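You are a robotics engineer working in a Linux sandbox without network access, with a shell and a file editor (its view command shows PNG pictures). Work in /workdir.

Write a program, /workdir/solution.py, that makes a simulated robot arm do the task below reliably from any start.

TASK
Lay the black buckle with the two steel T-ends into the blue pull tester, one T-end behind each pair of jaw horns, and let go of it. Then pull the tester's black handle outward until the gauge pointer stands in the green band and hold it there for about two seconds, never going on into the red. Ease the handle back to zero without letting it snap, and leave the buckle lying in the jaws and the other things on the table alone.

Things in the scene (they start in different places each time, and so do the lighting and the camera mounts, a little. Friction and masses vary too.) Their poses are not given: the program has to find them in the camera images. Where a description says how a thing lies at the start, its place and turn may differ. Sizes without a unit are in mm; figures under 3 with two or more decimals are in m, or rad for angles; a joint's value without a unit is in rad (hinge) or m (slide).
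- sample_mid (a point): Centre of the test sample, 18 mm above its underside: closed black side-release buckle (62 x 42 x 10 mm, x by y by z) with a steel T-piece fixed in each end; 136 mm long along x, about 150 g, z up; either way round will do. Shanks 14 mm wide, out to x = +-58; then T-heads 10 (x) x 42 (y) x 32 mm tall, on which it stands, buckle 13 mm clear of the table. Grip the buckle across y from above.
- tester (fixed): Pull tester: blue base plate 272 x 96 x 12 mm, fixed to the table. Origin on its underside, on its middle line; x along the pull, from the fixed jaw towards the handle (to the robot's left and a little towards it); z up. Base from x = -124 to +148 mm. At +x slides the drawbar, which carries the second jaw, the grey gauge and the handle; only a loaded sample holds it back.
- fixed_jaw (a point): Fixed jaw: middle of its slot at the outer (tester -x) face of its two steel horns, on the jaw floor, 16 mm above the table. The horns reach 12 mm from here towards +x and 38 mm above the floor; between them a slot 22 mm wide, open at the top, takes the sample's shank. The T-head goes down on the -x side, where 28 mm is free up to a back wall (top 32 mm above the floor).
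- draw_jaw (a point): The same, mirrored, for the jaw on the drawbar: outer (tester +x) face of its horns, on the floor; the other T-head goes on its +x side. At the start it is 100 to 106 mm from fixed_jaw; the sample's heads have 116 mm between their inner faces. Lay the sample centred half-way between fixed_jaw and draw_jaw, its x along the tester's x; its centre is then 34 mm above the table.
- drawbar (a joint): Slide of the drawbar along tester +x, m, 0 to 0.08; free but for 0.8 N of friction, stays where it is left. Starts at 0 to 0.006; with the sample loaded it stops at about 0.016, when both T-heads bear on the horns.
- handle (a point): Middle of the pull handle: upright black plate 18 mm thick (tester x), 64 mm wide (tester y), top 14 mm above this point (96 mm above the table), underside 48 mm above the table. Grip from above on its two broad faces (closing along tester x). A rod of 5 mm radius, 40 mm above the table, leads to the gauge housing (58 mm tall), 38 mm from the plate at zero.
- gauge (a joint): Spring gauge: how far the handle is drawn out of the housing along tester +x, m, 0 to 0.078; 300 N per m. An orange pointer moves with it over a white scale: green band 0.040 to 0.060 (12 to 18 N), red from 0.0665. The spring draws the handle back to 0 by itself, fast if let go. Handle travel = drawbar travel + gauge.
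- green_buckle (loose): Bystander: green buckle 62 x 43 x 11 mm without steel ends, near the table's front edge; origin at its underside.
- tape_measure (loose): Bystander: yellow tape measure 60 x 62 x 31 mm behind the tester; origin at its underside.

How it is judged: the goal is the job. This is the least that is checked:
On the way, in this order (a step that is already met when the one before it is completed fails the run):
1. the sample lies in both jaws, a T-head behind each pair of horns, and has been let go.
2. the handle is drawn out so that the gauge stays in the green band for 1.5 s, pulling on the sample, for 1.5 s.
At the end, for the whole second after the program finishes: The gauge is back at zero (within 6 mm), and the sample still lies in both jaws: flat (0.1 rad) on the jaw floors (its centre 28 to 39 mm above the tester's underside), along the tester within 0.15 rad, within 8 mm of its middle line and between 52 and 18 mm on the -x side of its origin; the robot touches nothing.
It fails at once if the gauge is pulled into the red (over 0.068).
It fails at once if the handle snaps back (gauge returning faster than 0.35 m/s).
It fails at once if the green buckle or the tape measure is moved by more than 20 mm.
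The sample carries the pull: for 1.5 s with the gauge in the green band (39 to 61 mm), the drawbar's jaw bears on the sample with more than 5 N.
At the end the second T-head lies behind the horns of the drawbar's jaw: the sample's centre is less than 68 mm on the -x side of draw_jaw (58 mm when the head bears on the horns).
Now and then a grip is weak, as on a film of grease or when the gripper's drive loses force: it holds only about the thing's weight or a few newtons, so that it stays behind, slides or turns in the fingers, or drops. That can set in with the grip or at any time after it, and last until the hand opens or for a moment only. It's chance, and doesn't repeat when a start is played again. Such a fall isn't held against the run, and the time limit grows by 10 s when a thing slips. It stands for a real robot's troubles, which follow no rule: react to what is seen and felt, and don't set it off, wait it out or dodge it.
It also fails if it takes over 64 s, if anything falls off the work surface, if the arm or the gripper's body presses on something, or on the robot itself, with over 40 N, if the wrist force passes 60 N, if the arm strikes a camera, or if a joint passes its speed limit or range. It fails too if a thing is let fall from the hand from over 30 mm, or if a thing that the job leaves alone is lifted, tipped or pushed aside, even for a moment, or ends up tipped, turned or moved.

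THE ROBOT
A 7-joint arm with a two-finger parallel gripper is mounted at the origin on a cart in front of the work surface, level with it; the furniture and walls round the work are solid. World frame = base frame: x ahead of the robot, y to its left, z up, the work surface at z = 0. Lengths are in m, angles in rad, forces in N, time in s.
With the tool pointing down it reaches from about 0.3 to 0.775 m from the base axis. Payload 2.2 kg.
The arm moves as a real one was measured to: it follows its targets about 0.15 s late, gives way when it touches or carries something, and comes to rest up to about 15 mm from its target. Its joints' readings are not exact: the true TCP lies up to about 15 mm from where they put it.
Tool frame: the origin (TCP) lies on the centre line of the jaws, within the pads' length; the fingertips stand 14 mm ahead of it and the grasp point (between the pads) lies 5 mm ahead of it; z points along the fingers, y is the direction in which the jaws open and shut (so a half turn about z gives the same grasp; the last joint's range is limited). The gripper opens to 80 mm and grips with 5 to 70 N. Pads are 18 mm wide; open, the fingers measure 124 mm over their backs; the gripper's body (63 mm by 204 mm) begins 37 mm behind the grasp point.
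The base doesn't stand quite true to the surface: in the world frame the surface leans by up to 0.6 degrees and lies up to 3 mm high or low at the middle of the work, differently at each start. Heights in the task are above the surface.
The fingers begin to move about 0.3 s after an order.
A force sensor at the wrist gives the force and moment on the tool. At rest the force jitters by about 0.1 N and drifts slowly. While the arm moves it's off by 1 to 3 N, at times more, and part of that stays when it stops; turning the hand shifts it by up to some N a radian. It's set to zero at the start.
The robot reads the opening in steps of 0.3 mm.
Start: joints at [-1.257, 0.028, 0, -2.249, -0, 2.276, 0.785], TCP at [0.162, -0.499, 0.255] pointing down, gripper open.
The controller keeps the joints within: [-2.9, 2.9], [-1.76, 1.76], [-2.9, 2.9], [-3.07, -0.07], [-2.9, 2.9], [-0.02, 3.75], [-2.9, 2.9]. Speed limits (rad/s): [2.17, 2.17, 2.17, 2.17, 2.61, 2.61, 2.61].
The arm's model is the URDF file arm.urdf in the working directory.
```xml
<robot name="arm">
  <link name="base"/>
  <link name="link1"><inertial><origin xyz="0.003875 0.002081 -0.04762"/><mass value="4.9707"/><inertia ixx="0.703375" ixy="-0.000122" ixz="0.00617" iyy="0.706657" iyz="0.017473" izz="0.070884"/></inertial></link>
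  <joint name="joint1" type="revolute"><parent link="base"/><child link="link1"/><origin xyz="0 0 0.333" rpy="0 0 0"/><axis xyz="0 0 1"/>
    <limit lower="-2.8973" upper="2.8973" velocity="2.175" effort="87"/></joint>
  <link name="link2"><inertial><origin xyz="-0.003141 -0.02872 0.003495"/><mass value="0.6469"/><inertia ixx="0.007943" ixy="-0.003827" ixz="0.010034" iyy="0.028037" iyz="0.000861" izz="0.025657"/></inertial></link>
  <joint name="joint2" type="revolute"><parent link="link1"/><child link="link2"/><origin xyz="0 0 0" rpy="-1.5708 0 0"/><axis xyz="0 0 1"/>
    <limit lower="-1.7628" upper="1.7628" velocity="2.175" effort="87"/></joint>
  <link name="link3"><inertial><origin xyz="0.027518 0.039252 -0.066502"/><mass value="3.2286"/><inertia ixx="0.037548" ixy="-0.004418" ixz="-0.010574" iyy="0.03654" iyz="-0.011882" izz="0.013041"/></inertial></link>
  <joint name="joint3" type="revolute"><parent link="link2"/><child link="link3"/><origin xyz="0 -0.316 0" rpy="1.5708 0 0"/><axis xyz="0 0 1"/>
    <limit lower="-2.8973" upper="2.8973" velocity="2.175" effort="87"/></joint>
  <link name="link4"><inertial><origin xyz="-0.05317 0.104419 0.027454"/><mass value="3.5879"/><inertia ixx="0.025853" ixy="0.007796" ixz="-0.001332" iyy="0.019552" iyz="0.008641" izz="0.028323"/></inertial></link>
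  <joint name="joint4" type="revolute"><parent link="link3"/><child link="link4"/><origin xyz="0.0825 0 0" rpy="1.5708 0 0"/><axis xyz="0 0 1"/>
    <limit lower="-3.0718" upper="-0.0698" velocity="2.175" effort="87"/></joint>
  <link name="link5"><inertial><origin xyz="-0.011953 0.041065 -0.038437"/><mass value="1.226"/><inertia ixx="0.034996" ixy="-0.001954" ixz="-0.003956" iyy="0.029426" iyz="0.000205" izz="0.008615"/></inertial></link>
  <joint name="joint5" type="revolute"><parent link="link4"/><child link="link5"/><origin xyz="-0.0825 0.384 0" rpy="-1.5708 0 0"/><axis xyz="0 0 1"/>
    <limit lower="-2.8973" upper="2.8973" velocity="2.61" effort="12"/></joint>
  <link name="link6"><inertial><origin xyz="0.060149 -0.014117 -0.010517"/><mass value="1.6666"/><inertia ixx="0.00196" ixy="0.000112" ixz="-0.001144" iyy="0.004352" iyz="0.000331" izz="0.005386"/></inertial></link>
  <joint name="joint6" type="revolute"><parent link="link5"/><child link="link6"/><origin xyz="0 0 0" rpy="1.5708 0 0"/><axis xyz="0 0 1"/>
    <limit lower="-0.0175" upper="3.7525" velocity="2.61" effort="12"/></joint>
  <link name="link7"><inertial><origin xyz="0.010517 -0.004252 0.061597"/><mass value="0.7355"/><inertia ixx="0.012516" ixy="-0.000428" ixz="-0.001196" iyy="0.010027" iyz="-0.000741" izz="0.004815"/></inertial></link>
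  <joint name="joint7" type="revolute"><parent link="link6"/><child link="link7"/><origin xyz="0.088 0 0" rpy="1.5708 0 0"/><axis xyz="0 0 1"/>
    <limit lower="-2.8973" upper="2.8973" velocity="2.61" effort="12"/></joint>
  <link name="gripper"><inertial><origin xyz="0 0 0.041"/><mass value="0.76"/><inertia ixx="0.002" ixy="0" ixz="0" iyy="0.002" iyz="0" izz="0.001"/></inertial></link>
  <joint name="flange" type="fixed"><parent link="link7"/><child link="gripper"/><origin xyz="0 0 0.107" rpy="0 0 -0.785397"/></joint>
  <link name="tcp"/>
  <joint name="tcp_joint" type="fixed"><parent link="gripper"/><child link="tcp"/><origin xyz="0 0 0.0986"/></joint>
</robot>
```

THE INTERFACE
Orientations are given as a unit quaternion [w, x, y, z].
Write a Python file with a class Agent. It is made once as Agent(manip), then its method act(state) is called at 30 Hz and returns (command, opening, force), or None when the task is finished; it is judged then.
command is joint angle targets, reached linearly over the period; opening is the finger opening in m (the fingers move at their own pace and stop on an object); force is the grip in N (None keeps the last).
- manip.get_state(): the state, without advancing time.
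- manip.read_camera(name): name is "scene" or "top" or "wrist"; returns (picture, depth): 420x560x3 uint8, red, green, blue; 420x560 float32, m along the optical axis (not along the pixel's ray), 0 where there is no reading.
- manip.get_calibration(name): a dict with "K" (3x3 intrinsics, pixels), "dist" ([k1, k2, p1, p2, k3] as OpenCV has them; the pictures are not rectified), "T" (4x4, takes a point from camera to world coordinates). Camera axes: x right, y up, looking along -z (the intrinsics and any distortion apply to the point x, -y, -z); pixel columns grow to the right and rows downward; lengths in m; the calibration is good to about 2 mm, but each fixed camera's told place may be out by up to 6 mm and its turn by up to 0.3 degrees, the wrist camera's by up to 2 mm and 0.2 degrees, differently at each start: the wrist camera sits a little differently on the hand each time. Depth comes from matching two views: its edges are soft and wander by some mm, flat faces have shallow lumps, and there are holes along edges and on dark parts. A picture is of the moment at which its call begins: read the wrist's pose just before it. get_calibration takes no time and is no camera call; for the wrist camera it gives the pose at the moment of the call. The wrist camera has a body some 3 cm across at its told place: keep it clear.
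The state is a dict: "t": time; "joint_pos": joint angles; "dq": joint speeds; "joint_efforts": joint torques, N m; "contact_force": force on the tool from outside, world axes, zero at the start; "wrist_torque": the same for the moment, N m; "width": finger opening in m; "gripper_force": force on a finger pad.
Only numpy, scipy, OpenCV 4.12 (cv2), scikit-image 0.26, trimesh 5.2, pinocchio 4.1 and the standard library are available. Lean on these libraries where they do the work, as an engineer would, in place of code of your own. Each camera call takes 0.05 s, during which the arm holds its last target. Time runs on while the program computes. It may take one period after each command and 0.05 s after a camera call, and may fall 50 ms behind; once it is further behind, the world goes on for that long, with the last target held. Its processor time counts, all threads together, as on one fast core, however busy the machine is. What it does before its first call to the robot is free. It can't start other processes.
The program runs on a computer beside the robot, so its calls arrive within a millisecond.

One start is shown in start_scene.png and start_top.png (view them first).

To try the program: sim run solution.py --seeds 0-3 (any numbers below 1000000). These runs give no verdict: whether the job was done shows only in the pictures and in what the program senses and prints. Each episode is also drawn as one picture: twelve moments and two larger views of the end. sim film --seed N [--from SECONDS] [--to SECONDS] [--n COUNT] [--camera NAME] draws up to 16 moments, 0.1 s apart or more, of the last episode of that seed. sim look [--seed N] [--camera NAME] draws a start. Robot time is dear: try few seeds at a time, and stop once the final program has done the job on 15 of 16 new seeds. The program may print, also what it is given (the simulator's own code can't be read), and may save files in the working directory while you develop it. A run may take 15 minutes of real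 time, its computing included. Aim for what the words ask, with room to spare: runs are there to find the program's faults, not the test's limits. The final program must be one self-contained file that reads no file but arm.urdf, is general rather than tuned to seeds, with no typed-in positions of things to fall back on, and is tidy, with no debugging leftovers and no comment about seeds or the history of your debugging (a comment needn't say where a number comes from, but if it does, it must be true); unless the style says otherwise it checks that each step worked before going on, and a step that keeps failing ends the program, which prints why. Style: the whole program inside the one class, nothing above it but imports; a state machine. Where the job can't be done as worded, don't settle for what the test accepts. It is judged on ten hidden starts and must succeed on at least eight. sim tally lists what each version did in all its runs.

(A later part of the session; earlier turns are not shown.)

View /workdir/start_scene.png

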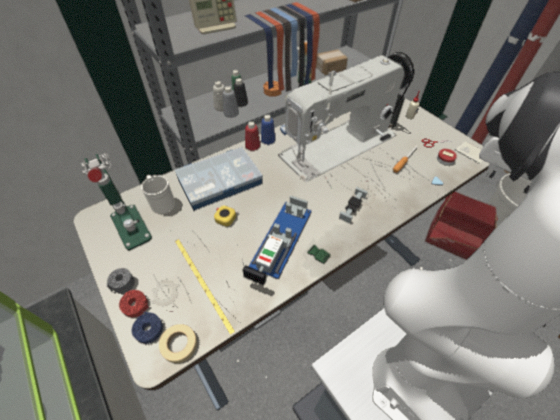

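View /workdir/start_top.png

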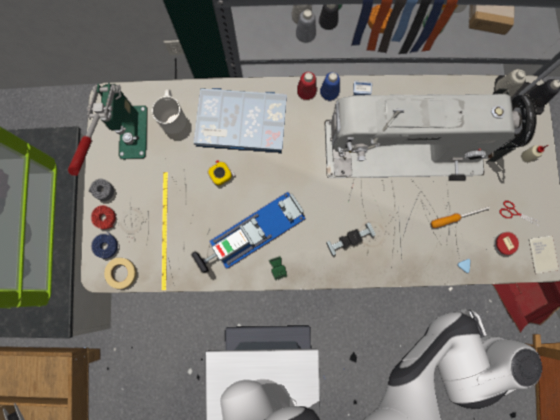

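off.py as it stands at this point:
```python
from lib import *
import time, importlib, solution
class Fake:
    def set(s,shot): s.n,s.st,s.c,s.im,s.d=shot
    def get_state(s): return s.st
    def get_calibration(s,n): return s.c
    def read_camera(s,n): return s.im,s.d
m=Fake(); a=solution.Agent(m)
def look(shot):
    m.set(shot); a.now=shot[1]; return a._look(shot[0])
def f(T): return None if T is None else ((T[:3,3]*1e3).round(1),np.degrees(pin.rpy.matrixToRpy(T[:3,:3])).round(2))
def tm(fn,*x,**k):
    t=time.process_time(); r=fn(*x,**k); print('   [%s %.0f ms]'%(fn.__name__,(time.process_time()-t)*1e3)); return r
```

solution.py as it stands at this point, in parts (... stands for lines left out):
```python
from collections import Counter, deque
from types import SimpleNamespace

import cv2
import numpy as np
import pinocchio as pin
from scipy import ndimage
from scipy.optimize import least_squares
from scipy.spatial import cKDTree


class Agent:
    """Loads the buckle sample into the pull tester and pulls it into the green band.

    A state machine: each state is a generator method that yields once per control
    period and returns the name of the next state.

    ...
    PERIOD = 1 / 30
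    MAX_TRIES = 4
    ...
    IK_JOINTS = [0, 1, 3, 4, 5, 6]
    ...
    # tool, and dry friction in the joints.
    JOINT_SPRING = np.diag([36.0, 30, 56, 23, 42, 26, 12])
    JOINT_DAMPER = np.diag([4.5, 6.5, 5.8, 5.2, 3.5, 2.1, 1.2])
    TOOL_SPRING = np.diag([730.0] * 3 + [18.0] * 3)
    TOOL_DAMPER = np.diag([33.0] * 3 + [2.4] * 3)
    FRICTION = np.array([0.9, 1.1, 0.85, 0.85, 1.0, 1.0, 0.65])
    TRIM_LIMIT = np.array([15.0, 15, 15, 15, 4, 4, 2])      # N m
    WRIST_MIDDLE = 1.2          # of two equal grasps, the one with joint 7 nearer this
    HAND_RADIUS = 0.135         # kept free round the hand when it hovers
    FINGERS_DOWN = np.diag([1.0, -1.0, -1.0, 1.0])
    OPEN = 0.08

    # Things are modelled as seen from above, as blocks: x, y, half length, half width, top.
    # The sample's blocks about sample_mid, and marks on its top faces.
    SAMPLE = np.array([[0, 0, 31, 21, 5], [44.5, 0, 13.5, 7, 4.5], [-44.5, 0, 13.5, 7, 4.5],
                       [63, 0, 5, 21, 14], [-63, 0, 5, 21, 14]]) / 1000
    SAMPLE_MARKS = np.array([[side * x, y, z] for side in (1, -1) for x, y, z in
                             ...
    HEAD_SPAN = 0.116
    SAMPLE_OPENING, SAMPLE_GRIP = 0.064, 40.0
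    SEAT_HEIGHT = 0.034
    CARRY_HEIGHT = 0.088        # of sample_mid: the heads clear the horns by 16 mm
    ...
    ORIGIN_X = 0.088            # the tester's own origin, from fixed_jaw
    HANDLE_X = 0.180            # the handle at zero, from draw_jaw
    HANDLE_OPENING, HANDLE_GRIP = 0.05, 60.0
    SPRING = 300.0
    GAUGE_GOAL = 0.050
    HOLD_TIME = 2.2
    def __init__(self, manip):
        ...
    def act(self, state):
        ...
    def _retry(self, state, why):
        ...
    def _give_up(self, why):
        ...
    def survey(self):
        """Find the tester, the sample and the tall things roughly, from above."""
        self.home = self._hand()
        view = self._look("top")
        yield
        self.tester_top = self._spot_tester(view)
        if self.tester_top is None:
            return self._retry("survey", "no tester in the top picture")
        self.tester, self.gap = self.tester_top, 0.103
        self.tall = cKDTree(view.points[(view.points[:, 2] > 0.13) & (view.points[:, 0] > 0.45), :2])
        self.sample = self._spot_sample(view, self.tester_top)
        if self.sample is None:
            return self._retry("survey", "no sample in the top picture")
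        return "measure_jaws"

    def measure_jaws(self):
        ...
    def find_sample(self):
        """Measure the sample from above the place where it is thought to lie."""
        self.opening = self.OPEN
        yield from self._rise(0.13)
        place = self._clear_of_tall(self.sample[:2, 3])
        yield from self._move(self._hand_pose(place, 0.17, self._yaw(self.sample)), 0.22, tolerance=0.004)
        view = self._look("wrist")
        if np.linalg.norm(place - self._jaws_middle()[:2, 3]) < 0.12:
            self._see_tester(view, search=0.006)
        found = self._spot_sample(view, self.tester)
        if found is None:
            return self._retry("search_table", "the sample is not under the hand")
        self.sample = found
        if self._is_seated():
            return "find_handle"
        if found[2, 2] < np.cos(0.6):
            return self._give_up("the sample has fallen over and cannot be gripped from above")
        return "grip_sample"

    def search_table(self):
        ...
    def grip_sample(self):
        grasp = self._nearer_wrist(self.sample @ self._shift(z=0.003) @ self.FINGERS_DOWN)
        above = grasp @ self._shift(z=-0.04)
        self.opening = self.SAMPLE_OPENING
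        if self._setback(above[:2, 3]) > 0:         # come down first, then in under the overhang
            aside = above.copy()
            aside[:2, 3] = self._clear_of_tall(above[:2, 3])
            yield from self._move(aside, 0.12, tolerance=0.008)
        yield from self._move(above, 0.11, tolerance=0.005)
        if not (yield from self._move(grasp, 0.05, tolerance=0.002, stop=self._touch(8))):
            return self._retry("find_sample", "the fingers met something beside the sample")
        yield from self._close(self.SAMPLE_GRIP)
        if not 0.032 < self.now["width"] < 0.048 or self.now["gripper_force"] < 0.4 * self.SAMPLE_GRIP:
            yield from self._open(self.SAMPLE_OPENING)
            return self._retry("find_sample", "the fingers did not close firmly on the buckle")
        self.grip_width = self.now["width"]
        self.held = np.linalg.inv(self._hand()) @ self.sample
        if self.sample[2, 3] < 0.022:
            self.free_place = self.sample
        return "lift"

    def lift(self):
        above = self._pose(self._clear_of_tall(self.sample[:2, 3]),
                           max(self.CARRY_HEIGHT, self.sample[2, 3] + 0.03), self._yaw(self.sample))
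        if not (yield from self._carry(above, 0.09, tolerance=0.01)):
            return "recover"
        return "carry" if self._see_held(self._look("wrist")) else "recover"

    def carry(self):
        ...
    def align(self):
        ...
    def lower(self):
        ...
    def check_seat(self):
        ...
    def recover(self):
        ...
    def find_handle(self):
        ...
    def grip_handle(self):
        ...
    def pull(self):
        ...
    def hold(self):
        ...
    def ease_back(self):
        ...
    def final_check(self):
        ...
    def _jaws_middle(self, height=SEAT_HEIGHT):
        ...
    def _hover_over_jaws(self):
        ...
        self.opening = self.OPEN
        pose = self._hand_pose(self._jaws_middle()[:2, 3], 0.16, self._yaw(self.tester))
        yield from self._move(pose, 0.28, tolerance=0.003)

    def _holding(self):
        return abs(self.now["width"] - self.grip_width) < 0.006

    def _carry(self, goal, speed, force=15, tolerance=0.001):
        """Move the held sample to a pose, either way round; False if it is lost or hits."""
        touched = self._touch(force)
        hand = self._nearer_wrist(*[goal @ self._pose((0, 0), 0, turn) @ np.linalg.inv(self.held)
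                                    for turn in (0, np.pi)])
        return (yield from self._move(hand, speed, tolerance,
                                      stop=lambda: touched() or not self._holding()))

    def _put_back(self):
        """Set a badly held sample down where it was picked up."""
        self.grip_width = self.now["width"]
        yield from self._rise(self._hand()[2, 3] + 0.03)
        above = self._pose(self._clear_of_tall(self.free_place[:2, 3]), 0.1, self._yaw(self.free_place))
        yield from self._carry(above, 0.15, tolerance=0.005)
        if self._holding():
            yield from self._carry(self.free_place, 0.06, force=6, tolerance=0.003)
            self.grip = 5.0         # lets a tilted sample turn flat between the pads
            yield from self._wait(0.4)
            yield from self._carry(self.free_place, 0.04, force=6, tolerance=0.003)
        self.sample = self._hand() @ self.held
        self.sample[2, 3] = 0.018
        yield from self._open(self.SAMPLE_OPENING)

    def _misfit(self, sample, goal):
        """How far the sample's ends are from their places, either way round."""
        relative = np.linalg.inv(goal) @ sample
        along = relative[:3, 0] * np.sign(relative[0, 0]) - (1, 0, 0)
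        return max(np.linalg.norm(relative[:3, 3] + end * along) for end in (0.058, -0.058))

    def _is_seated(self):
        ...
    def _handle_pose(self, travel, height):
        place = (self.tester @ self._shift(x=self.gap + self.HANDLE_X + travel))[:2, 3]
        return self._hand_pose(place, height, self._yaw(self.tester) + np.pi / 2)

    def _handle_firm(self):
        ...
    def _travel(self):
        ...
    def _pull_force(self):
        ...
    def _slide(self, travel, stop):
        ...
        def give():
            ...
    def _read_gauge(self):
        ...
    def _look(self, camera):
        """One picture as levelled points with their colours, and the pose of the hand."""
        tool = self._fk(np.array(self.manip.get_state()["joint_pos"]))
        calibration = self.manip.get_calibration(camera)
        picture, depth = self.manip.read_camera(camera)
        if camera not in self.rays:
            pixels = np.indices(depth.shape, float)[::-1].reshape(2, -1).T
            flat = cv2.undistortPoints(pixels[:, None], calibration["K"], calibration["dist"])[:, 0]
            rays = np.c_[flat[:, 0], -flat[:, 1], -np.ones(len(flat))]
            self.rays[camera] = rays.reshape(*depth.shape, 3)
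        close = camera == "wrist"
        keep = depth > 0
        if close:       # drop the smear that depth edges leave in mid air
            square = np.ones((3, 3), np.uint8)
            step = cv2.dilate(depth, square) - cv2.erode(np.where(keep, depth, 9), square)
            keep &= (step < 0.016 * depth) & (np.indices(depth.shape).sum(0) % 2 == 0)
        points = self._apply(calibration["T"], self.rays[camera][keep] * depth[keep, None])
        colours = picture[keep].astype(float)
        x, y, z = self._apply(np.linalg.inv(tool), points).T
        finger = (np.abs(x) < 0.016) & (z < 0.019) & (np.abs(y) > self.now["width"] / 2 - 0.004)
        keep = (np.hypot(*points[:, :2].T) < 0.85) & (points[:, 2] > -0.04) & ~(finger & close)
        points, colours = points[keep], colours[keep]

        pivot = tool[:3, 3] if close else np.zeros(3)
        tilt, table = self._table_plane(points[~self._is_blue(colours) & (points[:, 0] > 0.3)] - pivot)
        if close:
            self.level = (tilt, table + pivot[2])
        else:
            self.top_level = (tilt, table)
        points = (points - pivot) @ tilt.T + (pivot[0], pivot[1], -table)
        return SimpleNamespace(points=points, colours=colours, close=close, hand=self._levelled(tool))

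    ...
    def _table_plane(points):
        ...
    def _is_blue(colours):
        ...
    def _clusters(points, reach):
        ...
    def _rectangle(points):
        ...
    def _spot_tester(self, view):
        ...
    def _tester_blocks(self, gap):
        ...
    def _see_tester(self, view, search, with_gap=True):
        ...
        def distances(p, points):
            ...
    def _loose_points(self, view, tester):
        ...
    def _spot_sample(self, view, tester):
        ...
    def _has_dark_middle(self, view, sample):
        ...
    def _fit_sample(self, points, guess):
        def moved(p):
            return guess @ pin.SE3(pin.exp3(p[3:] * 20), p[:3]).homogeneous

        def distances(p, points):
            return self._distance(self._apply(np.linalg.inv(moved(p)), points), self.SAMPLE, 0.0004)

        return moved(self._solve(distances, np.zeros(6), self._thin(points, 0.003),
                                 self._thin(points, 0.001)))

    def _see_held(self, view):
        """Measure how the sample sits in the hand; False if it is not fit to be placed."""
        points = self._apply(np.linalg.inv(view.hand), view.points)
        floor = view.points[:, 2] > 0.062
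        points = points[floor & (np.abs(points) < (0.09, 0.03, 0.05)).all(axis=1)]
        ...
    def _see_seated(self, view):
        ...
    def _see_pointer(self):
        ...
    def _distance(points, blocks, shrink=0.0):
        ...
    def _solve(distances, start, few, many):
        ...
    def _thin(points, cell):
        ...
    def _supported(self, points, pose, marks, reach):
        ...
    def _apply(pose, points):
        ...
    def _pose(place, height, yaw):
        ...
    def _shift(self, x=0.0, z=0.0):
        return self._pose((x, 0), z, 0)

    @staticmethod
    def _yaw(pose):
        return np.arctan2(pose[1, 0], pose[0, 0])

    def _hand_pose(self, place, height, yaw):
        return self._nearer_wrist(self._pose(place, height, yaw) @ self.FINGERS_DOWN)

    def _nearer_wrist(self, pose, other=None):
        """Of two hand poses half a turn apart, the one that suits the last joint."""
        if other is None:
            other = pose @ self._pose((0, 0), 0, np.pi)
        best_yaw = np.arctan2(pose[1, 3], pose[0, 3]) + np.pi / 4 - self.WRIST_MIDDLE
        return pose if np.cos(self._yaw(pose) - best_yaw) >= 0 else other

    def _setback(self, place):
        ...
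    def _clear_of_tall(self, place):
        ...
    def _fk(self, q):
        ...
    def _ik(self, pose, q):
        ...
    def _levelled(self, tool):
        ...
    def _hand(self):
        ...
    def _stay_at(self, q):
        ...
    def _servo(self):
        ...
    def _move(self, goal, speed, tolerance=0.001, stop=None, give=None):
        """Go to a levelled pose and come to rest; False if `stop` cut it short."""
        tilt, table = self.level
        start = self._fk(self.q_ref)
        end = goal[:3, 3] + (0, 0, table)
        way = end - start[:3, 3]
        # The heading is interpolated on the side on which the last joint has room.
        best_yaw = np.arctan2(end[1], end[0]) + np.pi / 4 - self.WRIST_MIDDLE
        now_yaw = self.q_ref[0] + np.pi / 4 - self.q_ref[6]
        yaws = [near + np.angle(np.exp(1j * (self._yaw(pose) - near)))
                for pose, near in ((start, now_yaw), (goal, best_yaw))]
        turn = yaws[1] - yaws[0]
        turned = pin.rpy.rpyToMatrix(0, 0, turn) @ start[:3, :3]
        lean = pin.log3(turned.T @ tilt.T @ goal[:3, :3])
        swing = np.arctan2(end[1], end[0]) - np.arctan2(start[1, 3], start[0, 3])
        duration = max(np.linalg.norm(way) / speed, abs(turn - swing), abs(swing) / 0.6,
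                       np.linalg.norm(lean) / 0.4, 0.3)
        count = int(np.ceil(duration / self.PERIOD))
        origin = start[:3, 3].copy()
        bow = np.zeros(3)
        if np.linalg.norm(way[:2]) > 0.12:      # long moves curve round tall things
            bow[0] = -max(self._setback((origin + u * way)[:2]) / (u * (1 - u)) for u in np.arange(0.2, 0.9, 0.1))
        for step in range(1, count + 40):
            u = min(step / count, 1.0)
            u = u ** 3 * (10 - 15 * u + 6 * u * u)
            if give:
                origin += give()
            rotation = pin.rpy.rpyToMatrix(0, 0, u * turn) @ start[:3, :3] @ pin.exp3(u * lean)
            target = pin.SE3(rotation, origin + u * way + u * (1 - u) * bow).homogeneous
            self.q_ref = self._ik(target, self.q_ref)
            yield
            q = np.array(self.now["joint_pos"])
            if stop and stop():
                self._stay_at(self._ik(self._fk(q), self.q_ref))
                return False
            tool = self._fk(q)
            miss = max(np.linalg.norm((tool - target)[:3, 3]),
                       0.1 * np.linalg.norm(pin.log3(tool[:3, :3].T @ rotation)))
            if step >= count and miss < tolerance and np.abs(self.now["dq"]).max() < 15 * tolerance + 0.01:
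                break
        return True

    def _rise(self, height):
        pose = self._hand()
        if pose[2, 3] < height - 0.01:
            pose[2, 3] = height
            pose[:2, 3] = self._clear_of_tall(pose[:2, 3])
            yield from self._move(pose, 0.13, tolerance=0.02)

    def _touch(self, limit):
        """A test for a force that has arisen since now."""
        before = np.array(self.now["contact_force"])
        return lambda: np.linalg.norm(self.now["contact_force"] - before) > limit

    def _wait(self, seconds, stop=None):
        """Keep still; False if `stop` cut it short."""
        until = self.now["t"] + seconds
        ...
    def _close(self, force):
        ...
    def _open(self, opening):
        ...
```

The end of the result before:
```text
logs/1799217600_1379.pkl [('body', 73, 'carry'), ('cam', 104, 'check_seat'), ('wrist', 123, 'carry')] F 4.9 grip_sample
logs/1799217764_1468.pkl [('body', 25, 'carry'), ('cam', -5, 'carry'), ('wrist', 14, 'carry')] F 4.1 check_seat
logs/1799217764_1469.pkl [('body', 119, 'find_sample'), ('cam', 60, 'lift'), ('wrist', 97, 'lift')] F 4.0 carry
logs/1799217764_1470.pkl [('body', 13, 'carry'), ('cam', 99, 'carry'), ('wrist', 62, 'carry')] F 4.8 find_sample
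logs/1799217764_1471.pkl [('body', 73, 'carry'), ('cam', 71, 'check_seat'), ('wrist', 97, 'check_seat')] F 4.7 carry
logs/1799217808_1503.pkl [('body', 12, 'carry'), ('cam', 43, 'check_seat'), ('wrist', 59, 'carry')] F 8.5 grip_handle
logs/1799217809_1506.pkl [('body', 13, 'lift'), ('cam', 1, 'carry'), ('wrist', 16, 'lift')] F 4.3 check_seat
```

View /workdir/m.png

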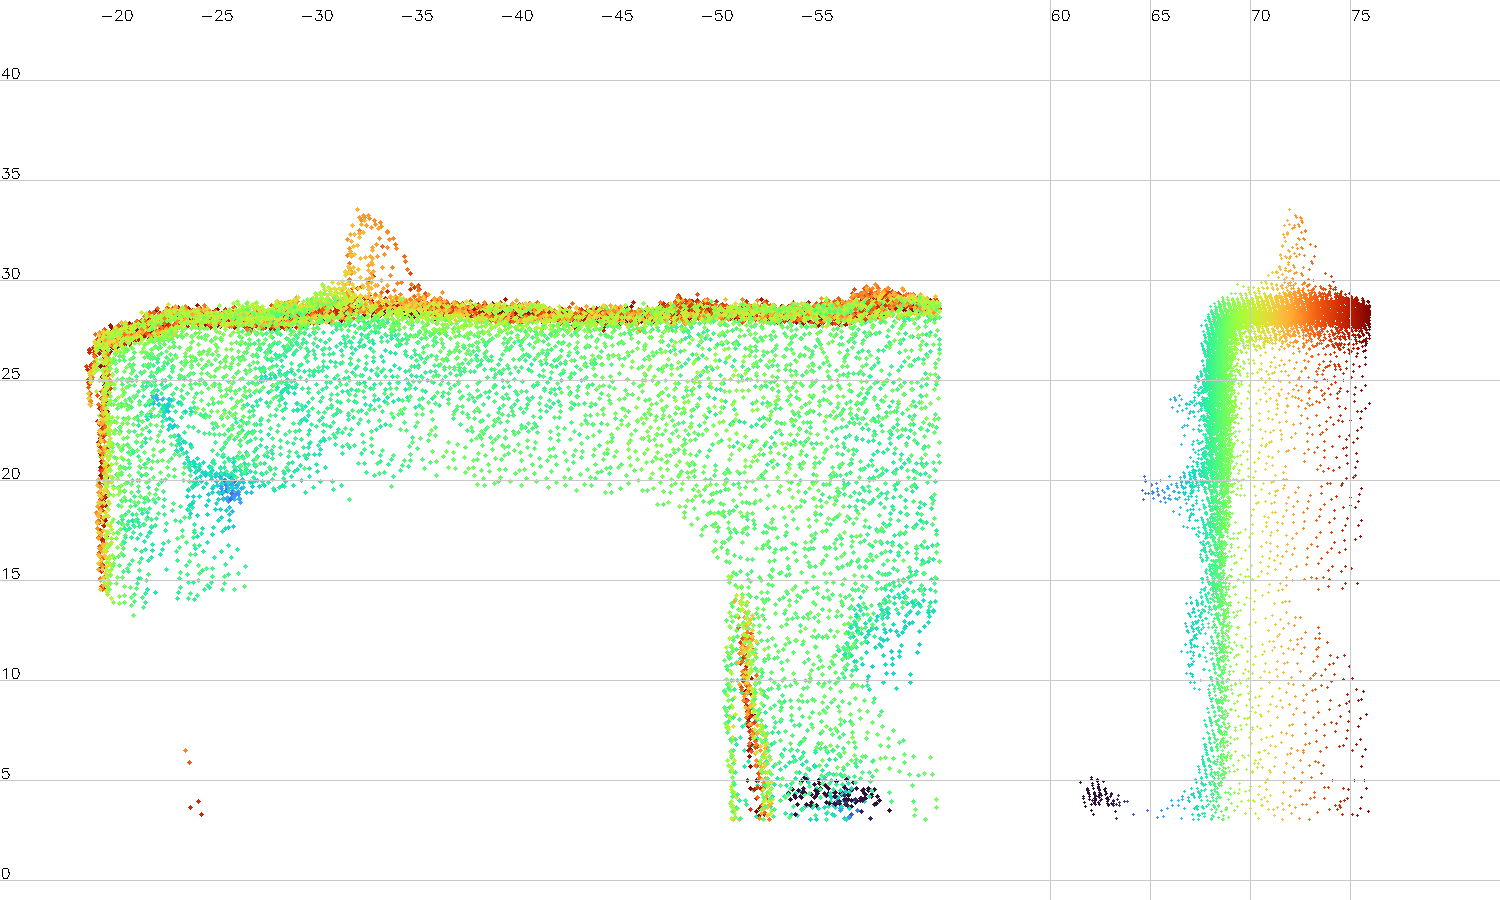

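```bash
cd /workdir; python3 - <<'E'
s=open('solution.py').read()
def rep(a,b):
    global s
    assert s.count(a)==1,a
    s=s.replace(a,b)
def between(a,b,new):
    global s
    i=s.index(a); j=s.index(b,i); s=s[:i]+new+s[j:]
between("    WRIST_MIDDLE","    FINGERS_DOWN",'''    # Discs (x, y, radius) that cover wrist, gripper body and camera, and the room kept round them.
    FOOTPRINT = np.array([[0, 0, 0.06], [0, 0.07, 0.045], [0, -0.07, 0.045], [0.077, 0, 0.035]])
    ROOM = 0.035
''')
rep('''        place = self._clear_of_tall(self.sample[:2, 3])
        yield from self._move(self._hand_pose(place, 0.17, self._yaw(self.sample)), 0.22, tolerance=0.004)
''','''        place = self.sample[:2, 3]
        yaw = self._grasp_yaw(self.sample)
        yield from self._move(self._with_room(self._hand_pose(place, 0.17, yaw)), 0.22, tolerance=0.004)
''')
rep('''        self.sample = found
        if self._is_seated():''','''        self.sample = found
        if self._is_seated():''')
between("        grasp = self._nearer_wrist","        yield from self._close(self.SAMPLE_GRIP)",'''        if np.cos(self._yaw(self.sample) - self._grasp_yaw(self.sample)) < 0:
            self.sample = self.sample @ self._pose((0, 0), 0, np.pi)
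        grasp = self.sample @ self._shift(z=0.003) @ self.FINGERS_DOWN
        above = grasp @ self._shift(z=-0.04)
        self.opening = self.SAMPLE_OPENING
        if self._setback(above) > 0:        # come down first, then in under the overhang
            yield from self._move(self._with_room(above), 0.12, tolerance=0.008)
        if not ((yield from self._move(above, 0.11, tolerance=0.005, stop=self._touch(10)))
                and (yield from self._move(grasp, 0.05, tolerance=0.002, stop=self._touch(8)))):
            return self._retry("find_sample", "the hand met something beside the sample")
''')
rep('''        above = self._pose(self._clear_of_tall(self.sample[:2, 3]),
                           max(self.CARRY_HEIGHT, self.sample[2, 3] + 0.03), self._yaw(self.sample))
''','''        above = self._above(self.sample, max(self.CARRY_HEIGHT, self.sample[2, 3] + 0.03))
''')
rep('''        above = self._pose(self._clear_of_tall(self.free_place[:2, 3]), 0.1, self._yaw(self.free_place))
        yield from self._carry(above, 0.15, tolerance=0.005)
''','''        yield from self._carry(self._above(self.free_place, 0.1), 0.15, tolerance=0.005)
''')
between("    def _carry(","    def _put_back",'''    def _carry(self, goal, speed, force=15, tolerance=0.001):
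        """Move the held sample to a pose; False if it is lost or hits something."""
        touched = self._touch(force)
        return (yield from self._move(goal @ np.linalg.inv(self.held), speed, tolerance,
                                      stop=lambda: touched() or not self._holding()))

    def _above(self, sample, height):
        return self._with_room(self._pose(sample[:2, 3], height, self._yaw(sample)))

    def _grasp_yaw(self, sample):
        """Which way round to grip: within the wrist's range, with room, and little turning."""
        place = sample[:2, 3]
        bearing = np.arctan2(place[1], place[0])

        def cost(yaw):
            turning = abs(yaw - self._heading(self.tester)) + 0.5 * abs(yaw - self._heading(self._hand()))
            cramped = abs(bearing + np.pi / 4 - yaw) > 2.6
            return turning + 50 * self._setback(self._pose(place, 0, yaw)) + 100 * cramped

        return min(self._yaw(sample) + np.pi * np.arange(-2, 3), key=cost)

''')
rep('''"""How far the sample's ends are from their places, either way round."""''','''"""How far the sample's ends are from their places."""''')
rep("relative[:3, 0] * np.sign(relative[0, 0]) - (1, 0, 0)","relative[:3, 0] - (1, 0, 0)")
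rep("self._yaw(self.tester) + np.pi / 2","self._yaw(self.tester) - np.pi / 2")
between("    def _hand_pose","    def _fk",'''    def _heading(self, pose):
        """The pose's yaw, unwrapped so that joint 7 would stand within half a turn of zero."""
        middle = np.arctan2(pose[1, 3], pose[0, 3]) + np.pi / 4
        return middle + np.angle(np.exp(1j * (self._yaw(pose) - middle)))

    def _hand_pose(self, place, height, yaw):
        return self._pose(place, height, yaw) @ self.FINGERS_DOWN

    def _setback(self, pose):
        """How far towards the robot a hand at this place and yaw must keep from tall things."""
        discs = self._apply(pose, self.FOOTPRINT * (1, 1, 0))[:, :2]
        backs = np.arange(0, 0.12, 0.004)
        distances = self.tall.query(discs - backs[:, None, None] * (1, 0), distance_upper_bound=0.1)[0]
        free = (distances > self.FOOTPRINT[:, 2] + self.ROOM).all(axis=1)
        return backs[np.argmax(free) if free.any() else -1]

    def _with_room(self, pose):
        return self._shift(x=-self._setback(pose)) @ pose

''')
between("        # The heading is interp","        turned = ",'''        turn = self._heading(goal) - self._heading(start)
''')
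between("            bow[0] =","        for step in range",'''            bow[0] = -max(self._setback(self._pose((origin + u * way)[:2], 0, self._yaw(start) + u * turn))
                          / (u * (1 - u)) for u in np.linspace(0.15, 0.85, 8))
''')
between("    def _rise(","    def _touch",'''    def _rise(self, height):
        """Go up to a height; where room is short, free the fingers first and then back off."""
        pose = self._hand()
        climb = height - pose[2, 3]
        if climb > 0.01:
            if climb > 0.04 and self._setback(pose) > 0:
                yield from self._move(self._shift(z=0.035) @ pose, 0.1, tolerance=0.02)
            yield from self._move(self._with_room(self._shift(z=climb) @ pose), 0.13, tolerance=0.02)

''')
rep('''        self.tall = cKDTree(view.points[(view.points[:, 2] > 0.13) & (view.points[:, 0] > 0.45), :2])
''','''        tall = view.points[(view.points[:, 2] > 0.13) & (view.points[:, 0] > 0.45)]
        self.tall = cKDTree(self._thin(tall * (1, 1, 0), 0.005)[:, :2])
''')
rep('''        duration = max(np.linalg.norm(way) / speed, abs(turn - swing), abs(swing) / 0.6,
                       np.linalg.norm(lean) / 0.4, 0.3)
        count = int(np.ceil(duration / self.PERIOD))
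''','')
rep('''        for step in range(1, count + 40):''','''        duration = max((np.linalg.norm(way) - bow[0] / 4) / speed, abs(turn - swing) / 0.9,
                       abs(swing) / 0.6, np.linalg.norm(lean) / 0.4, 0.3)
        count = int(np.ceil(duration / self.PERIOD))
        for step in range(1, count + 40):''')
open('solution.py','w').write(s)
E
grep -n "_clear_of_tall\|_nearer\|WRIST_MIDDLE\|HAND_RADIUS" solution.py
cat solution.py wrap.txt > dev.py; sim run dev.py --seeds 3,6,7,8 || sim run dev.py --seeds 6-9; python3 clr.py 4
```

```text
seed 3: ran (33.02 s, 0.09 s of it while the program computed)
  peaks (forces smoothed over 0.04 s; joint_speed as a share of its limit): {'wrist_N': 15.65, 'joint_speed': 0.65}
  printed:
    31.6 s: done, the sample was tested and lies in the jaws
    | survey@0.0 | measure_jaws@0.1 | find_sample@2.6 | grip_sample@4.9 | lift@8.0 held(True [3.1 0.  3.5] [ 0.   0.3 -0.7] w42.3 mis470.9) | carry@8.8 held(True [ 3.3 -0.2  3.4] [ 0.1  0.3 -0.8] w42.3 mis1.2) | lower@11.9 | check_seat@14.3 seat(True [ 0.6 -0.4 -0.1] [-0.   0.2  0.6] gap101.5) | find_handle@15.8 | grip_handle@18.0 | pull@20.4 gauge(47.2 kin48.7 F14.2) | hold@23.9 gauge(47.7 kin49.6 F14.5) | ease_back@26.2 | final_check@30.8 seat(True [ 0.5 -1.1 -0. ] [ 0.   0.2 -0.3] gap114.3) | done@31.6
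    logs/1799218154_1704.pkl
seed 6: ran (32.05 s, 0.13 s of it while the program computed)
  peaks (forces smoothed over 0.04 s; joint_speed as a share of its limit): {'wrist_N': 15.72, 'joint_speed': 0.64}
  printed:
    30.6 s: done, the sample was tested and lies in the jaws
    | survey@0.0 | measure_jaws@0.1 | find_sample@2.4 | grip_sample@4.1 | lift@6.7 held(True [-0.2  1.3  3.4] [-0.3  0.8 -0.7] w42.3 mis344.6) | carry@7.5 held(True [0.  0.4 3.4] [-0.4  0.8 -0.4] w42.3 mis1.7) | lower@9.8 | check_seat@12.1 seat(True [-0.8 -0.5 -0. ] [-0.2  0.1 -0.5] gap100.3) | find_handle@13.6 | grip_handle@15.8 | pull@18.2 gauge(45.7 kin48.7 F14.1) gauge(48.2 kin51.6 F14.8) | hold@22.9 gauge(49.7 kin53.1 F15.6) | ease_back@25.1 | final_check@29.8 seat(True [-0.4 -2.7 -0.1] [ 0.2  0.2 -0.4] gap115.2) | done@30.6
    logs/1799218154_1708.pkl
seed 7: ran (30.43 s, 0.13 s of it while the program computed)
  peaks (forces smoothed over 0.04 s; joint_speed as a share of its limit): {'wrist_N': 15.74, 'joint_speed': 0.66}
  printed:
    29.0 s: done, the sample was tested and lies in the jaws
    | survey@0.0 | measure_jaws@0.1 | find_sample@2.5 | grip_sample@3.6 | lift@6.6 held(True [-1.5  0.4  3.7] [-0.2  0.6  1.1] w42.0 mis202.5) | carry@7.5 held(True [-1.4 -0.9  3.8] [-0.4  0.7  1. ] w42.0 mis0.9) | lower@8.8 | check_seat@11.2 seat(True [-0.4  0.3 -0.1] [0.2 0.  0.7] gap105.5) | find_handle@12.7 | grip_handle@15.3 | pull@17.7 gauge(46.8 kin48.7 F14.3) | hold@21.4 gauge(48.8 kin50.4 F14.7) | ease_back@23.6 | final_check@28.2 seat(True [ 0.   0.7 -0. ] [ 0.4  0.2 -0.3] gap114.7) | done@29.0
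    logs/1799218154_1703.pkl
seed 8: ran (51.15 s, 0.07 s of it while the program computed)
  peaks (forces smoothed over 0.04 s; joint_speed as a share of its limit): {'wrist_N': 15.99, 'joint_speed': 0.65}
  printed:
    21.8 s: the sample slipped; going on with find_sample
    49.7 s: done, the sample was tested and lies in the jaws
    | survey@0.0 | measure_jaws@0.1 | find_sample@2.5 | grip_sample@4.4 | lift@7.1 held(True [ 1.1 -1.5  3.1] [0.  0.6 0.4] w42.3 mis462.0) | carry@7.9 held(True [ 1.3 -2.9  3.1] [0.  0.6 1.8] w42.3 mis3.7) | align@10.6 held(True [ 1.3 -0.9  3.1] [0.  0.7 0.2] w42.3 mis4.2) held(True [ 1.4 -3.5  3. ] [0.  0.6 2.4] w42.3 mis5.3) held(True [ 1.2 -0.7  3. ] [0.2 0.6 0.1] w42.3 mis5.6) | recover@15.6 | find_sample@21.8 | grip_sample@23.1 | lift@25.8 held(True [ 1.1 -2.9  3.4] [-0.3  0.6  2.5] w42.3 mis462.4) | carry@26.6 held(True [ 1.  -1.4  3.3] [-0.1  0.6  1.1] w42.3 mis3.0) | lower@29.2 | check_seat@31.6 seat(True [-0.8 -0.2  0. ] [0.1 0.2 0.6] gap101.9) | find_handle@32.6 | grip_handle@34.9 | pull@37.3 gauge(46.0 kin48.5 F14.1) gauge(48.7 kin51.2 F14.8) | hold@42.0 gauge(50.2 kin52.5 F15.4) | ease_back@44.2 | final_check@48.9 seat(True [-0.9 -0.4 -0. ] [-0.1  0.2 -0.6] gap116.1) | done@49.7
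    logs/1799218155_1705.pkl
seed 3 drawn, picture: /workdir/pics/film_14_3.png
seed 6 drawn, picture: /workdir/pics/film_14_6.png
seed 7 drawn, picture: /workdir/pics/film_14_7.png
seed 8 drawn, picture: /workdir/pics/film_14_8.png
4 run
logs/1799218154_1703.pkl [('body', 20, 'grip_sample'), ('cam', 127, 'grip_sample'), ('wrist', 19, 'grip_sample')] F 4.6 final_check
logs/1799218154_1704.pkl [('body', 44, 'grip_sample'), ('cam', 46, 'grip_sample'), ('wrist', 60, 'grip_sample')] F 4.9 check_seat
logs/1799218154_1708.pkl [('body', 32, 'find_sample'), ('cam', 120, 'carry'), ('wrist', 74, 'check_seat')] F 7.3 grip_handle
logs/1799218155_1705.pkl [('body', 67, 'carry'), ('cam', 80, 'recover'), ('wrist', 116, 'carry')] F 5.0 recover
```

```bash
cd /workdir; cat > a7.py <<'E'
from off import *
import sys
log,sh=pickle.load(open(sys.argv[1],'rb')); out=[]
for shot,state,ctx in sh:
    if shot[0]=='wrist' and state in('lift','align'):
        a.__dict__.update(ctx); v=look(shot); points = a._apply(np.linalg.inv(v.hand), v.points)
        p=points[(v.points[:,2]>.062)&(np.abs(points) < (0.09, 0.03, 0.05)).all(axis=1)]
        a._see_held(v); h=a.held; print(state,len(p),f(h))
        im=np.zeros((480,640,3),np.uint8); px=lambda p:np.c_[p[:,0]*8e3,240+p[:,1]*8e3].astype(np.int32)
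        col=hviz(-p[:,2:3],np.ones((len(p),1),bool),-.015,.015)[:,0]
        for q,c in zip(px(p),col): cv2.circle(im,tuple(q.tolist()),1,c.tolist(),-1)
        for x,y,hx,hy,z in a.SAMPLE: cv2.polylines(im,[px(a._apply(h,np.array([[x+i*hx,y+j*hy,z] for i,j in((1,1),(1,-1),(-1,-1),(-1,1))])))],True,(255,255,255))
        out.append(im)
out[-1]=cv2.resize(hviz(shot[4],shot[4]>0,.05,.15),(640,480)) if 0 else out[-1]
d=[s[0][4] for s in sh if s[1]=='align'][0]
out=(out[:5]+[cv2.resize(hviz(d,d>0,.05,.15),(640,480))]*6)[:6]; cv2.imwrite('m.png',np.vstack([np.hstack(out[:3]),np.hstack(out[3:])]))
E
python3 a7.py logs/1799218155_1705.pkl
```

View /workdir/m.png

```text
lift 4076 (array([ 1.1, -1.5,  3.1]), array([-179.97,    0.59,    0.42]))
align 4090 (array([ 1.3, -2.9,  3.1]), array([-179.95,    0.63,    1.79]))
align 4142 (array([ 1.3, -0.9,  3.1]), array([-179.96,    0.65,    0.23]))
align 4023 (array([ 1.4, -3.5,  3. ]), array([-179.99,    0.57,    2.43]))
align 4092 (array([ 1.2, -0.7,  3. ]), array([-179.78,    0.56,    0.11]))
lift 3813 (array([ 1.1, -2.9,  3.4]), array([179.67,   0.65,   2.52]))
align 4138 (array([ 1. , -1.4,  3.3]), array([179.94,   0.58,   1.12]))
```

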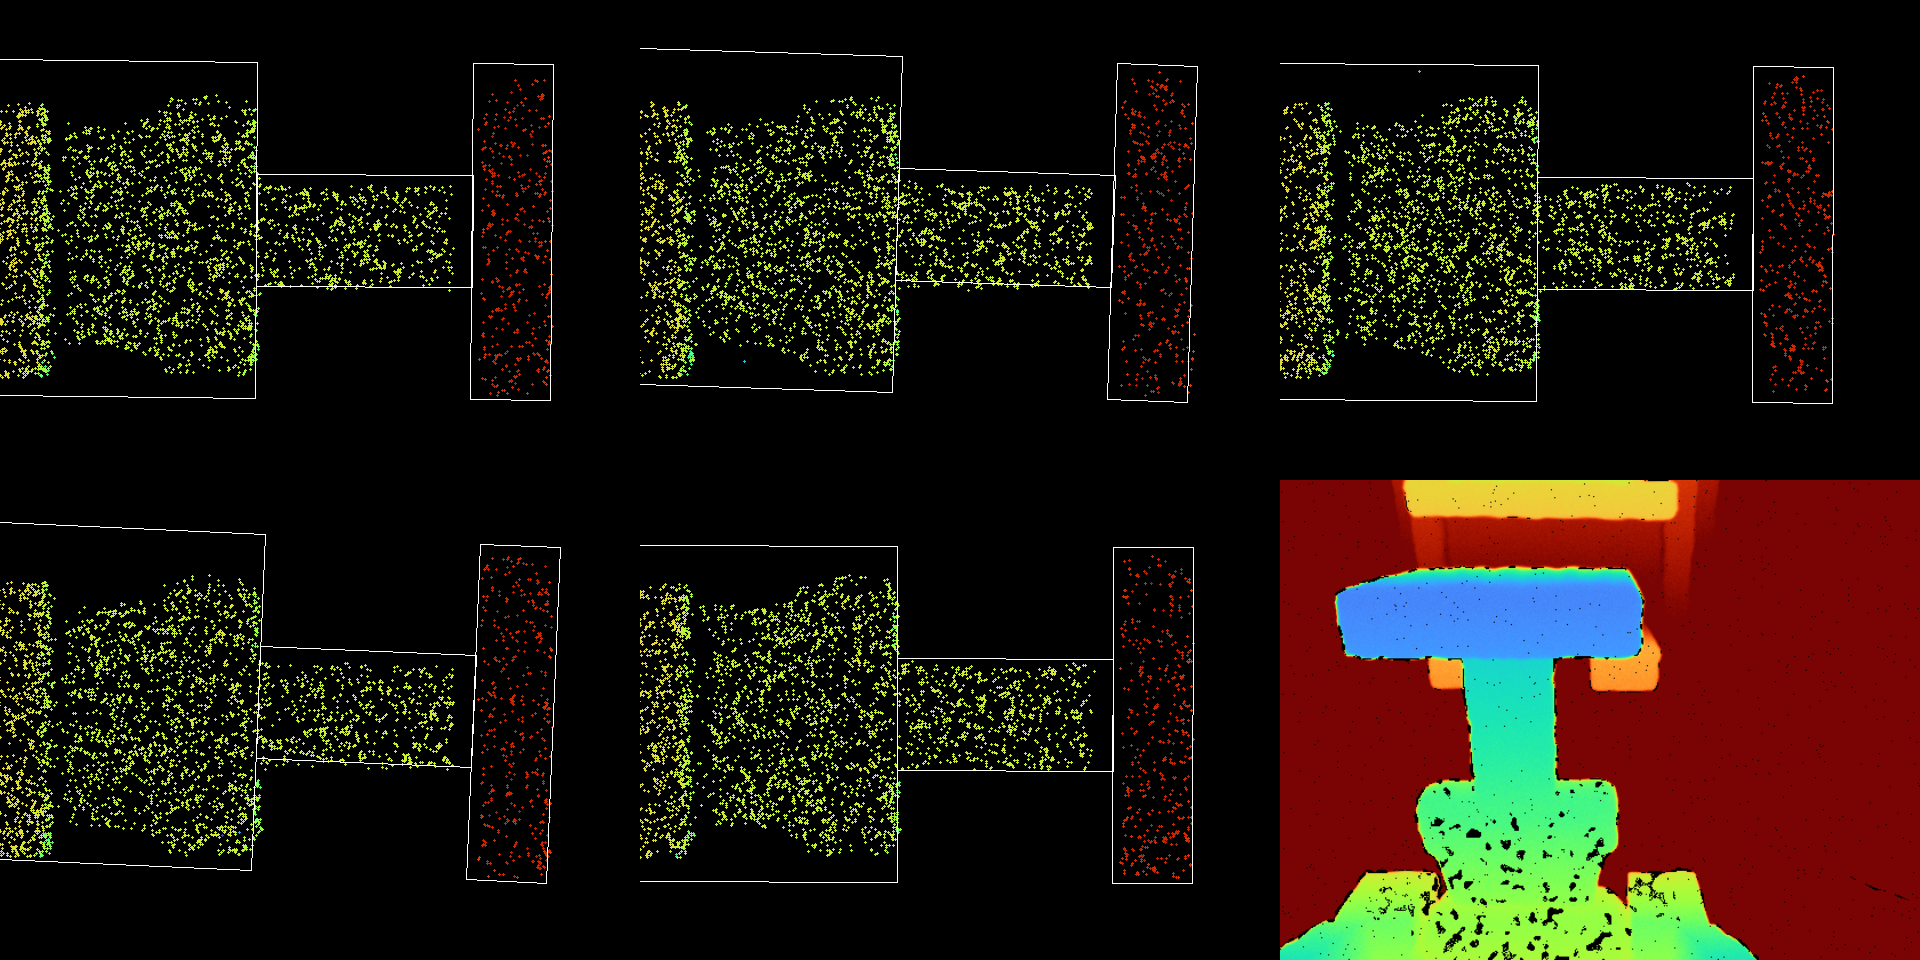

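```bash
cd /workdir; python3 - <<'E'
s=open('solution.py').read()
def rep(a,b):
    global s
    assert s.count(a)==1,a
    s=s.replace(a,b)
rep("(step < 0.016 * depth)","(step < 0.0015 + 0.011 * depth)")
rep('''        return moved(self._solve(distances, np.zeros(6), self._thin(points, 0.003),
                                 self._thin(points, 0.001)))
''','''        pose = moved(self._solve(distances, np.zeros(6), self._thin(points, 0.003), self._thin(points, 0.001)))
        # Rounded edges leave the blocks some play sideways; the outline's middle line has none.
        local = self._apply(np.linalg.inv(pose), points)
        x, y, _ = local[(local[:, 2] > 0.002) & (np.abs(self._distance(local, self.SAMPLE)) < 0.003)].T
        slices = {at: y[np.abs(x - at) < 0.002] for at in np.arange(-0.064, 0.065, 0.004) if abs(at) > 0.02}
        middles = np.array([(at, np.percentile(ys, (3, 97)).mean()) for at, ys in slices.items() if len(ys) > 20])
        if len(middles) < 6:
            return pose
        slope, offset = theilslopes(middles[:, 1], middles[:, 0], method="joint")[:2]
        return pose @ self._pose((0, offset), 0, slope)
''')
rep("from scipy.spatial import cKDTree\n","from scipy.spatial import cKDTree\nfrom scipy.stats import theilslopes\n")
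open('solution.py','w').write(s)
E
cat > replay.py <<'E'
from off import *
import glob,sys
for fn in sorted(glob.glob('logs/*'))[-int(sys.argv[1]):]:
  log,sh=pickle.load(open(fn,'rb')); print(fn)
  for shot,state,ctx in sh:
    a.__dict__.update({k:v for k,v in ctx.items() if v is not None})
    if shot[0]=='wrist':
        v=look(shot)
        r={'measure_jaws':lambda:(a._see_tester(v,.03),f(a.tester),round(a.gap,4)),'find_sample':lambda:f(a._spot_sample(v,a.tester)),'lift':lambda:(a._see_held(v),f(a.held)),'align':lambda:(a._see_held(v),f(a.held)),'check_seat':lambda:(a._see_tester(v,.006),f(a.tester),round(a.gap,4),a._see_seated(v),f(np.linalg.inv(a._jaws_middle())@a.sample)),'find_handle':lambda:(a._see_tester(v,.012,False),f(a.tester)),'final_check':lambda:(a._see_tester(v,.006),a._see_seated(v),f(np.linalg.inv(a._jaws_middle())@a.sample))}[state]()
        print('    ',state,' '.join(str(r).replace('array','').replace('np.','').replace('(','').replace(')','').replace('float64','').split()))
E
OMP_NUM_THREADS=1 python3 replay.py 11
```

```text
logs/1799217600_1379.pkl
     measure_jaws True, [ 562.5, -114.6, 0. ], [ 0. , -0. , 121.6], 0.1001
     find_sample [ 424.1, -331.8, 17.8], [ 0.06, -0.26, 70.82]
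     lift True_, [ 0.4, -0.8, 3.4], [-179.98, -0.61, 179.88]
     align True_, [ 0.4, -0.6, 3.4], [-179.94, -0.6 , 179.76]
     check_seat True, [ 562.5, -114.9, 0. ], [ 0. , -0. , 121.6], 0.1006, True_, [-1.2, 0.4, -0. ], [ 0.05, -0.14, 0.23]
     find_handle True, [ 560.7, -113.5, 0. ], [ 0. , -0. , 122.15]
     final_check True, True_, [ 0.9, -2.9, -0. ], [-0.08, -0.31, -0.49]
logs/1799217764_1468.pkl
     measure_jaws True, [637.9, -22.2, 0. ], [ 0. , -0. , 113.25], 0.1011
     find_sample [ 564.1, -378.3, 17.8], [ -0.08, -0.18, 170.9 ]
     lift True_, [2.4, 0.7, 3.6], [179.93, -0.6 , 179.77]
     align True_, [2.5, 0.8, 3.6], [179.92, -0.53, 179.73]
     align True_, [2.4, 0.6, 3.6], [-179.98, -0.55, -179.91]
     check_seat True, [637.6, -21.9, 0. ], [ 0. , -0. , 113.2], 0.1008, True_, [-0.7, 1.9, -0.1], [ 0.11, -0.19, -0.25]
     find_handle True, [636.1, -20.1, 0. ], [ 0. , -0. , 113.37]
     final_check True, True_, [ 0.8, -1.3, -0.1], [ 0.26, -0.25, -0.62]
logs/1799217764_1469.pkl
     measure_jaws True, [527.2, -8.1, 0. ], [ 0. , -0. , 101.81], 0.1051
     find_sample [ 505.3, -202. , 17.8], [ -0.34, 0.35, 152.55]
     lift True_, [0.2, 0.8, 2.8], [-179.85, 0.6 , 179.7 ]
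     align True_, [0.3, 0.9, 2.8], [-179.89, 0.6 , 179.71]
     check_seat True, [527.2, -8. , 0. ], [ 0. , -0. , 101.99], 0.105, True_, [-3.4, 1.6, -0.1], [ 0.07, 0.23, -0.05]
     find_handle True, [523.4, -8.3, 0. ], [ 0. , -0. , 101.99]
     final_check True, True_, [ 1.2, -2.2, -0.1], [-0.22, 0.23, -0.12]
logs/1799217764_1470.pkl
     measure_jaws True, [617.8, -56.3, 0. ], [ 0. , -0. , 101.89], 0.1053
     find_sample [ 503.7, -336. , 17.8], [-0.45, 0.28, 57.08]
     lift True_, [-0.4, 0.5, 2.6], [-179.59, 0.75, -179.98]
     align True_, [-0.5, 0.5, 2.6], [-179.57, 0.76, -179.98]
     check_seat True, [617.8, -56.5, 0. ], [ 0. , -0. , 101.82], 0.1054, True_, [-1.7, 0.7, -0.1], [-0.14, 0.24, 0.4 ]
     find_handle True, [617.4, -54.4, 0. ], [ 0. , -0. , 102.13]
     final_check True, True_, [ 0.1, -2.2, -0.1], [-0.09, 0.18, -0.32]
logs/1799217764_1471.pkl
     measure_jaws True, [ 594.6, -133.1, 0. ], [ 0. , -0. , 106.35], 0.1012
     find_sample [ 393.6, -244. , 17.6], [-0.17, -0.33, 71.79]
     lift True_, [-1.6, 1.2, 4.8], [-179.91, -0.69, 179.79]
     align True_, [-1.7, 1.1, 9.5], [ 179.95, -0.11, -179.93]
     find_sample [ 393.2, -245.8, 17.6], [ 0. , -0.3 , 71.72]
     lift True_, [-1.9, 1. , 4.6], [ 179.82, -0.67, -179.92]
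     align True_, [-2. , 1.2, 4.7], [179.7 , -0.67, 179.78]
     check_seat True, [ 594.5, -133.4, 0. ], [ 0. , -0. , 106.23], 0.1014, True_, [-1.2, 0.7, -0.2], [ 0.21, -0.26, 0.24]
     find_handle True, [ 594.7, -130.1, 0. ], [ 0. , -0. , 106.63]
     final_check True, True_, [ 1.4, -2.6, -0.2], [ 0.14, -0.42, -0.23]
logs/1799217808_1503.pkl
     measure_jaws True, [ 618.4, -149.1, 0. ], [ 0. , -0. , 108.56], 0.0999
     find_sample [ 450.5, -381.9, 17.8], [ 0.02, 0.3 , 61.27]
     lift True_, [-0.6, 1.3, 2.4], [ 179.84, 0.85, -179.78]
     align True_, [-0.6, 1.2, 2.4], [ 179.86, 0.86, -179.77]
     check_seat True, [ 618.2, -149.2, 0. ], [ 0. , -0. , 108.55], 0.0998, True_, [-0.5, -0.9, -0. ], [-0.04, 0.27, -0.23]
     find_handle True, [ 618.4, -147.9, 0. ], [ 0. , -0. , 108.79]
     final_check True, True_, [ 0.1, -4.1, -0.1], [-0.07, 0.24, -0.49]
logs/1799217809_1506.pkl
     measure_jaws True, [ 655.1, -151. , 0. ], [ 0. , -0. , 105.23], 0.1058
     find_sample [ 573.3, -249.3, 17.9], [ -0.15, 0.47, 135.98]
     lift True_, [0.4, 0.1, 2.2], [179.85, 1.12, 179.59]
     align True_, [ 0.5, -0. , 2.2], [179.83, 1.1 , 179.73]
     check_seat True, [ 654.2, -150.9, 0. ], [ 0. , -0. , 105.16], 0.1054, True_, [-2. , 1.9, -0. ], [0.06, 0.24, 0.15]
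     find_handle True, [ 653.5, -149. , 0. ], [ 0. , -0. , 105.4]
     final_check True, True_, [-0.6, -1.2, 0. ], [ 0.02, 0.21, -0.21]
logs/1799218154_1703.pkl
     measure_jaws True, [ 654.1, -151.4, 0. ], [ 0. , -0. , 106.6], 0.1058
     find_sample [ 573.2, -250.4, 17.9], [ 0. , 0.13, 135.96]
     lift True_, [-1.2, 0.2, 3.8], [179.74, 0.78, 0.61]
     align True_, [-1.2, -0.1, 3.8], [179.7 , 0.83, 0.78]
     check_seat True, [ 653.7, -151.6, 0. ], [ 0. , -0. , 105.96], 0.1054, True_, [-0.4, 1.5, -0.1], [0.24, 0.05, 0.64]
     find_handle True, [ 654.1, -148.8, 0. ], [ 0. , -0. , 105.62]
     final_check True, True_, [ 0. , -0.6, -0. ], [ 0.4 , 0.17, -0.19]
logs/1799218154_1704.pkl
     measure_jaws True, [640. , -21.1, 0. ], [ 0. , -0. , 113.94], 0.1014
     find_sample [ 563.3, -378.2, 17.8], [ -0.1 , -0.21, 170.65]
     lift True_, [3.4, 0.8, 3.6], [179.91, 0.56, -1.14]
     align True_, [3.4, 0.6, 3.6], [-179.9 , 0.55, -1.07]
     check_seat True, [637.8, -21.8, 0. ], [ 0. , -0. , 113.92], 0.1015, True_, [ 0.6, -0.8, -0. ], [-0.09, 0.22, 0.21]
     find_handle True, [636.7, -20.5, 0. ], [ 0. , -0. , 113.46]
     final_check True, True_, [ 0.5, -3. , -0. ], [ 0. , 0.23, -0.23]
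logs/1799218154_1708.pkl
     measure_jaws True, [ 620.8, -148.7, 0. ], [ 0. , -0. , 108.96], 0.1003
     find_sample [ 451.9, -383.5, 17.8], [ 0.2 , 0.21, 61.14]
     lift True_, [0.2, 0.9, 3.4], [179.82, 0.88, -0.22]
     align True_, [0.3, 1. , 3.4], [179.64, 0.83, -0.44]
     check_seat True, [ 619.9, -148.9, 0. ], [ 0. , -0. , 109.52], 0.1002, True_, [-0.8, -1.6, -0. ], [-0.28, 0.14, -0.3 ]
     find_handle True, [ 618.6, -148.2, 0. ], [ 0. , -0. , 108.8]
     final_check True, True_, [-0.5, -4. , -0.1], [ 0.19, 0.2 , -0.2 ]
logs/1799218155_1705.pkl
     measure_jaws True, [573.6, -6. , 0. ], [ 0. , -0. , 119.38], 0.1014
     find_sample [ 445.1, -363.7, 17.9], [ -0.22, -0.22, 172.7 ]
     lift True_, [ 1.4, -0.4, 3.2], [-179.65, 0.8 , 0.11]
     align True_, [ 1.5, -0.2, 3.3], [-179.76, 0.86, -0.18]
     align True_, [ 1.5, -0.4, 3.2], [-179.82, 0.82, 0.08]
     align True_, [ 1.5, -0.6, 3.3], [-179.76, 0.84, 0.36]
     align True_, [ 1.5, -0.5, 3.2], [-179.77, 0.81, 0.19]
     find_sample [ 444.3, -362.7, 17.9], [ -0.09, -0.18, 172.48]
     lift True_, [ 1.2, -0.4, 3.5], [179.88, 0.76, 0.51]
     align True_, [ 1.2, -0.2, 3.5], [-179.99, 0.67, 0.29]
     check_seat True, [573.2, -6.3, 0. ], [ 0. , -0. , 118.4], 0.1018, True_, [-0.6, -0.2, 0. ], [0.08, 0.23, 1.61]
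     find_handle True, [572.2, -3.5, 0. ], [ 0. , -0. , 118.32]
     final_check True, True_, [-0.9, -1.4, -0. ], [-0.1 , 0.25, -0.44]
```

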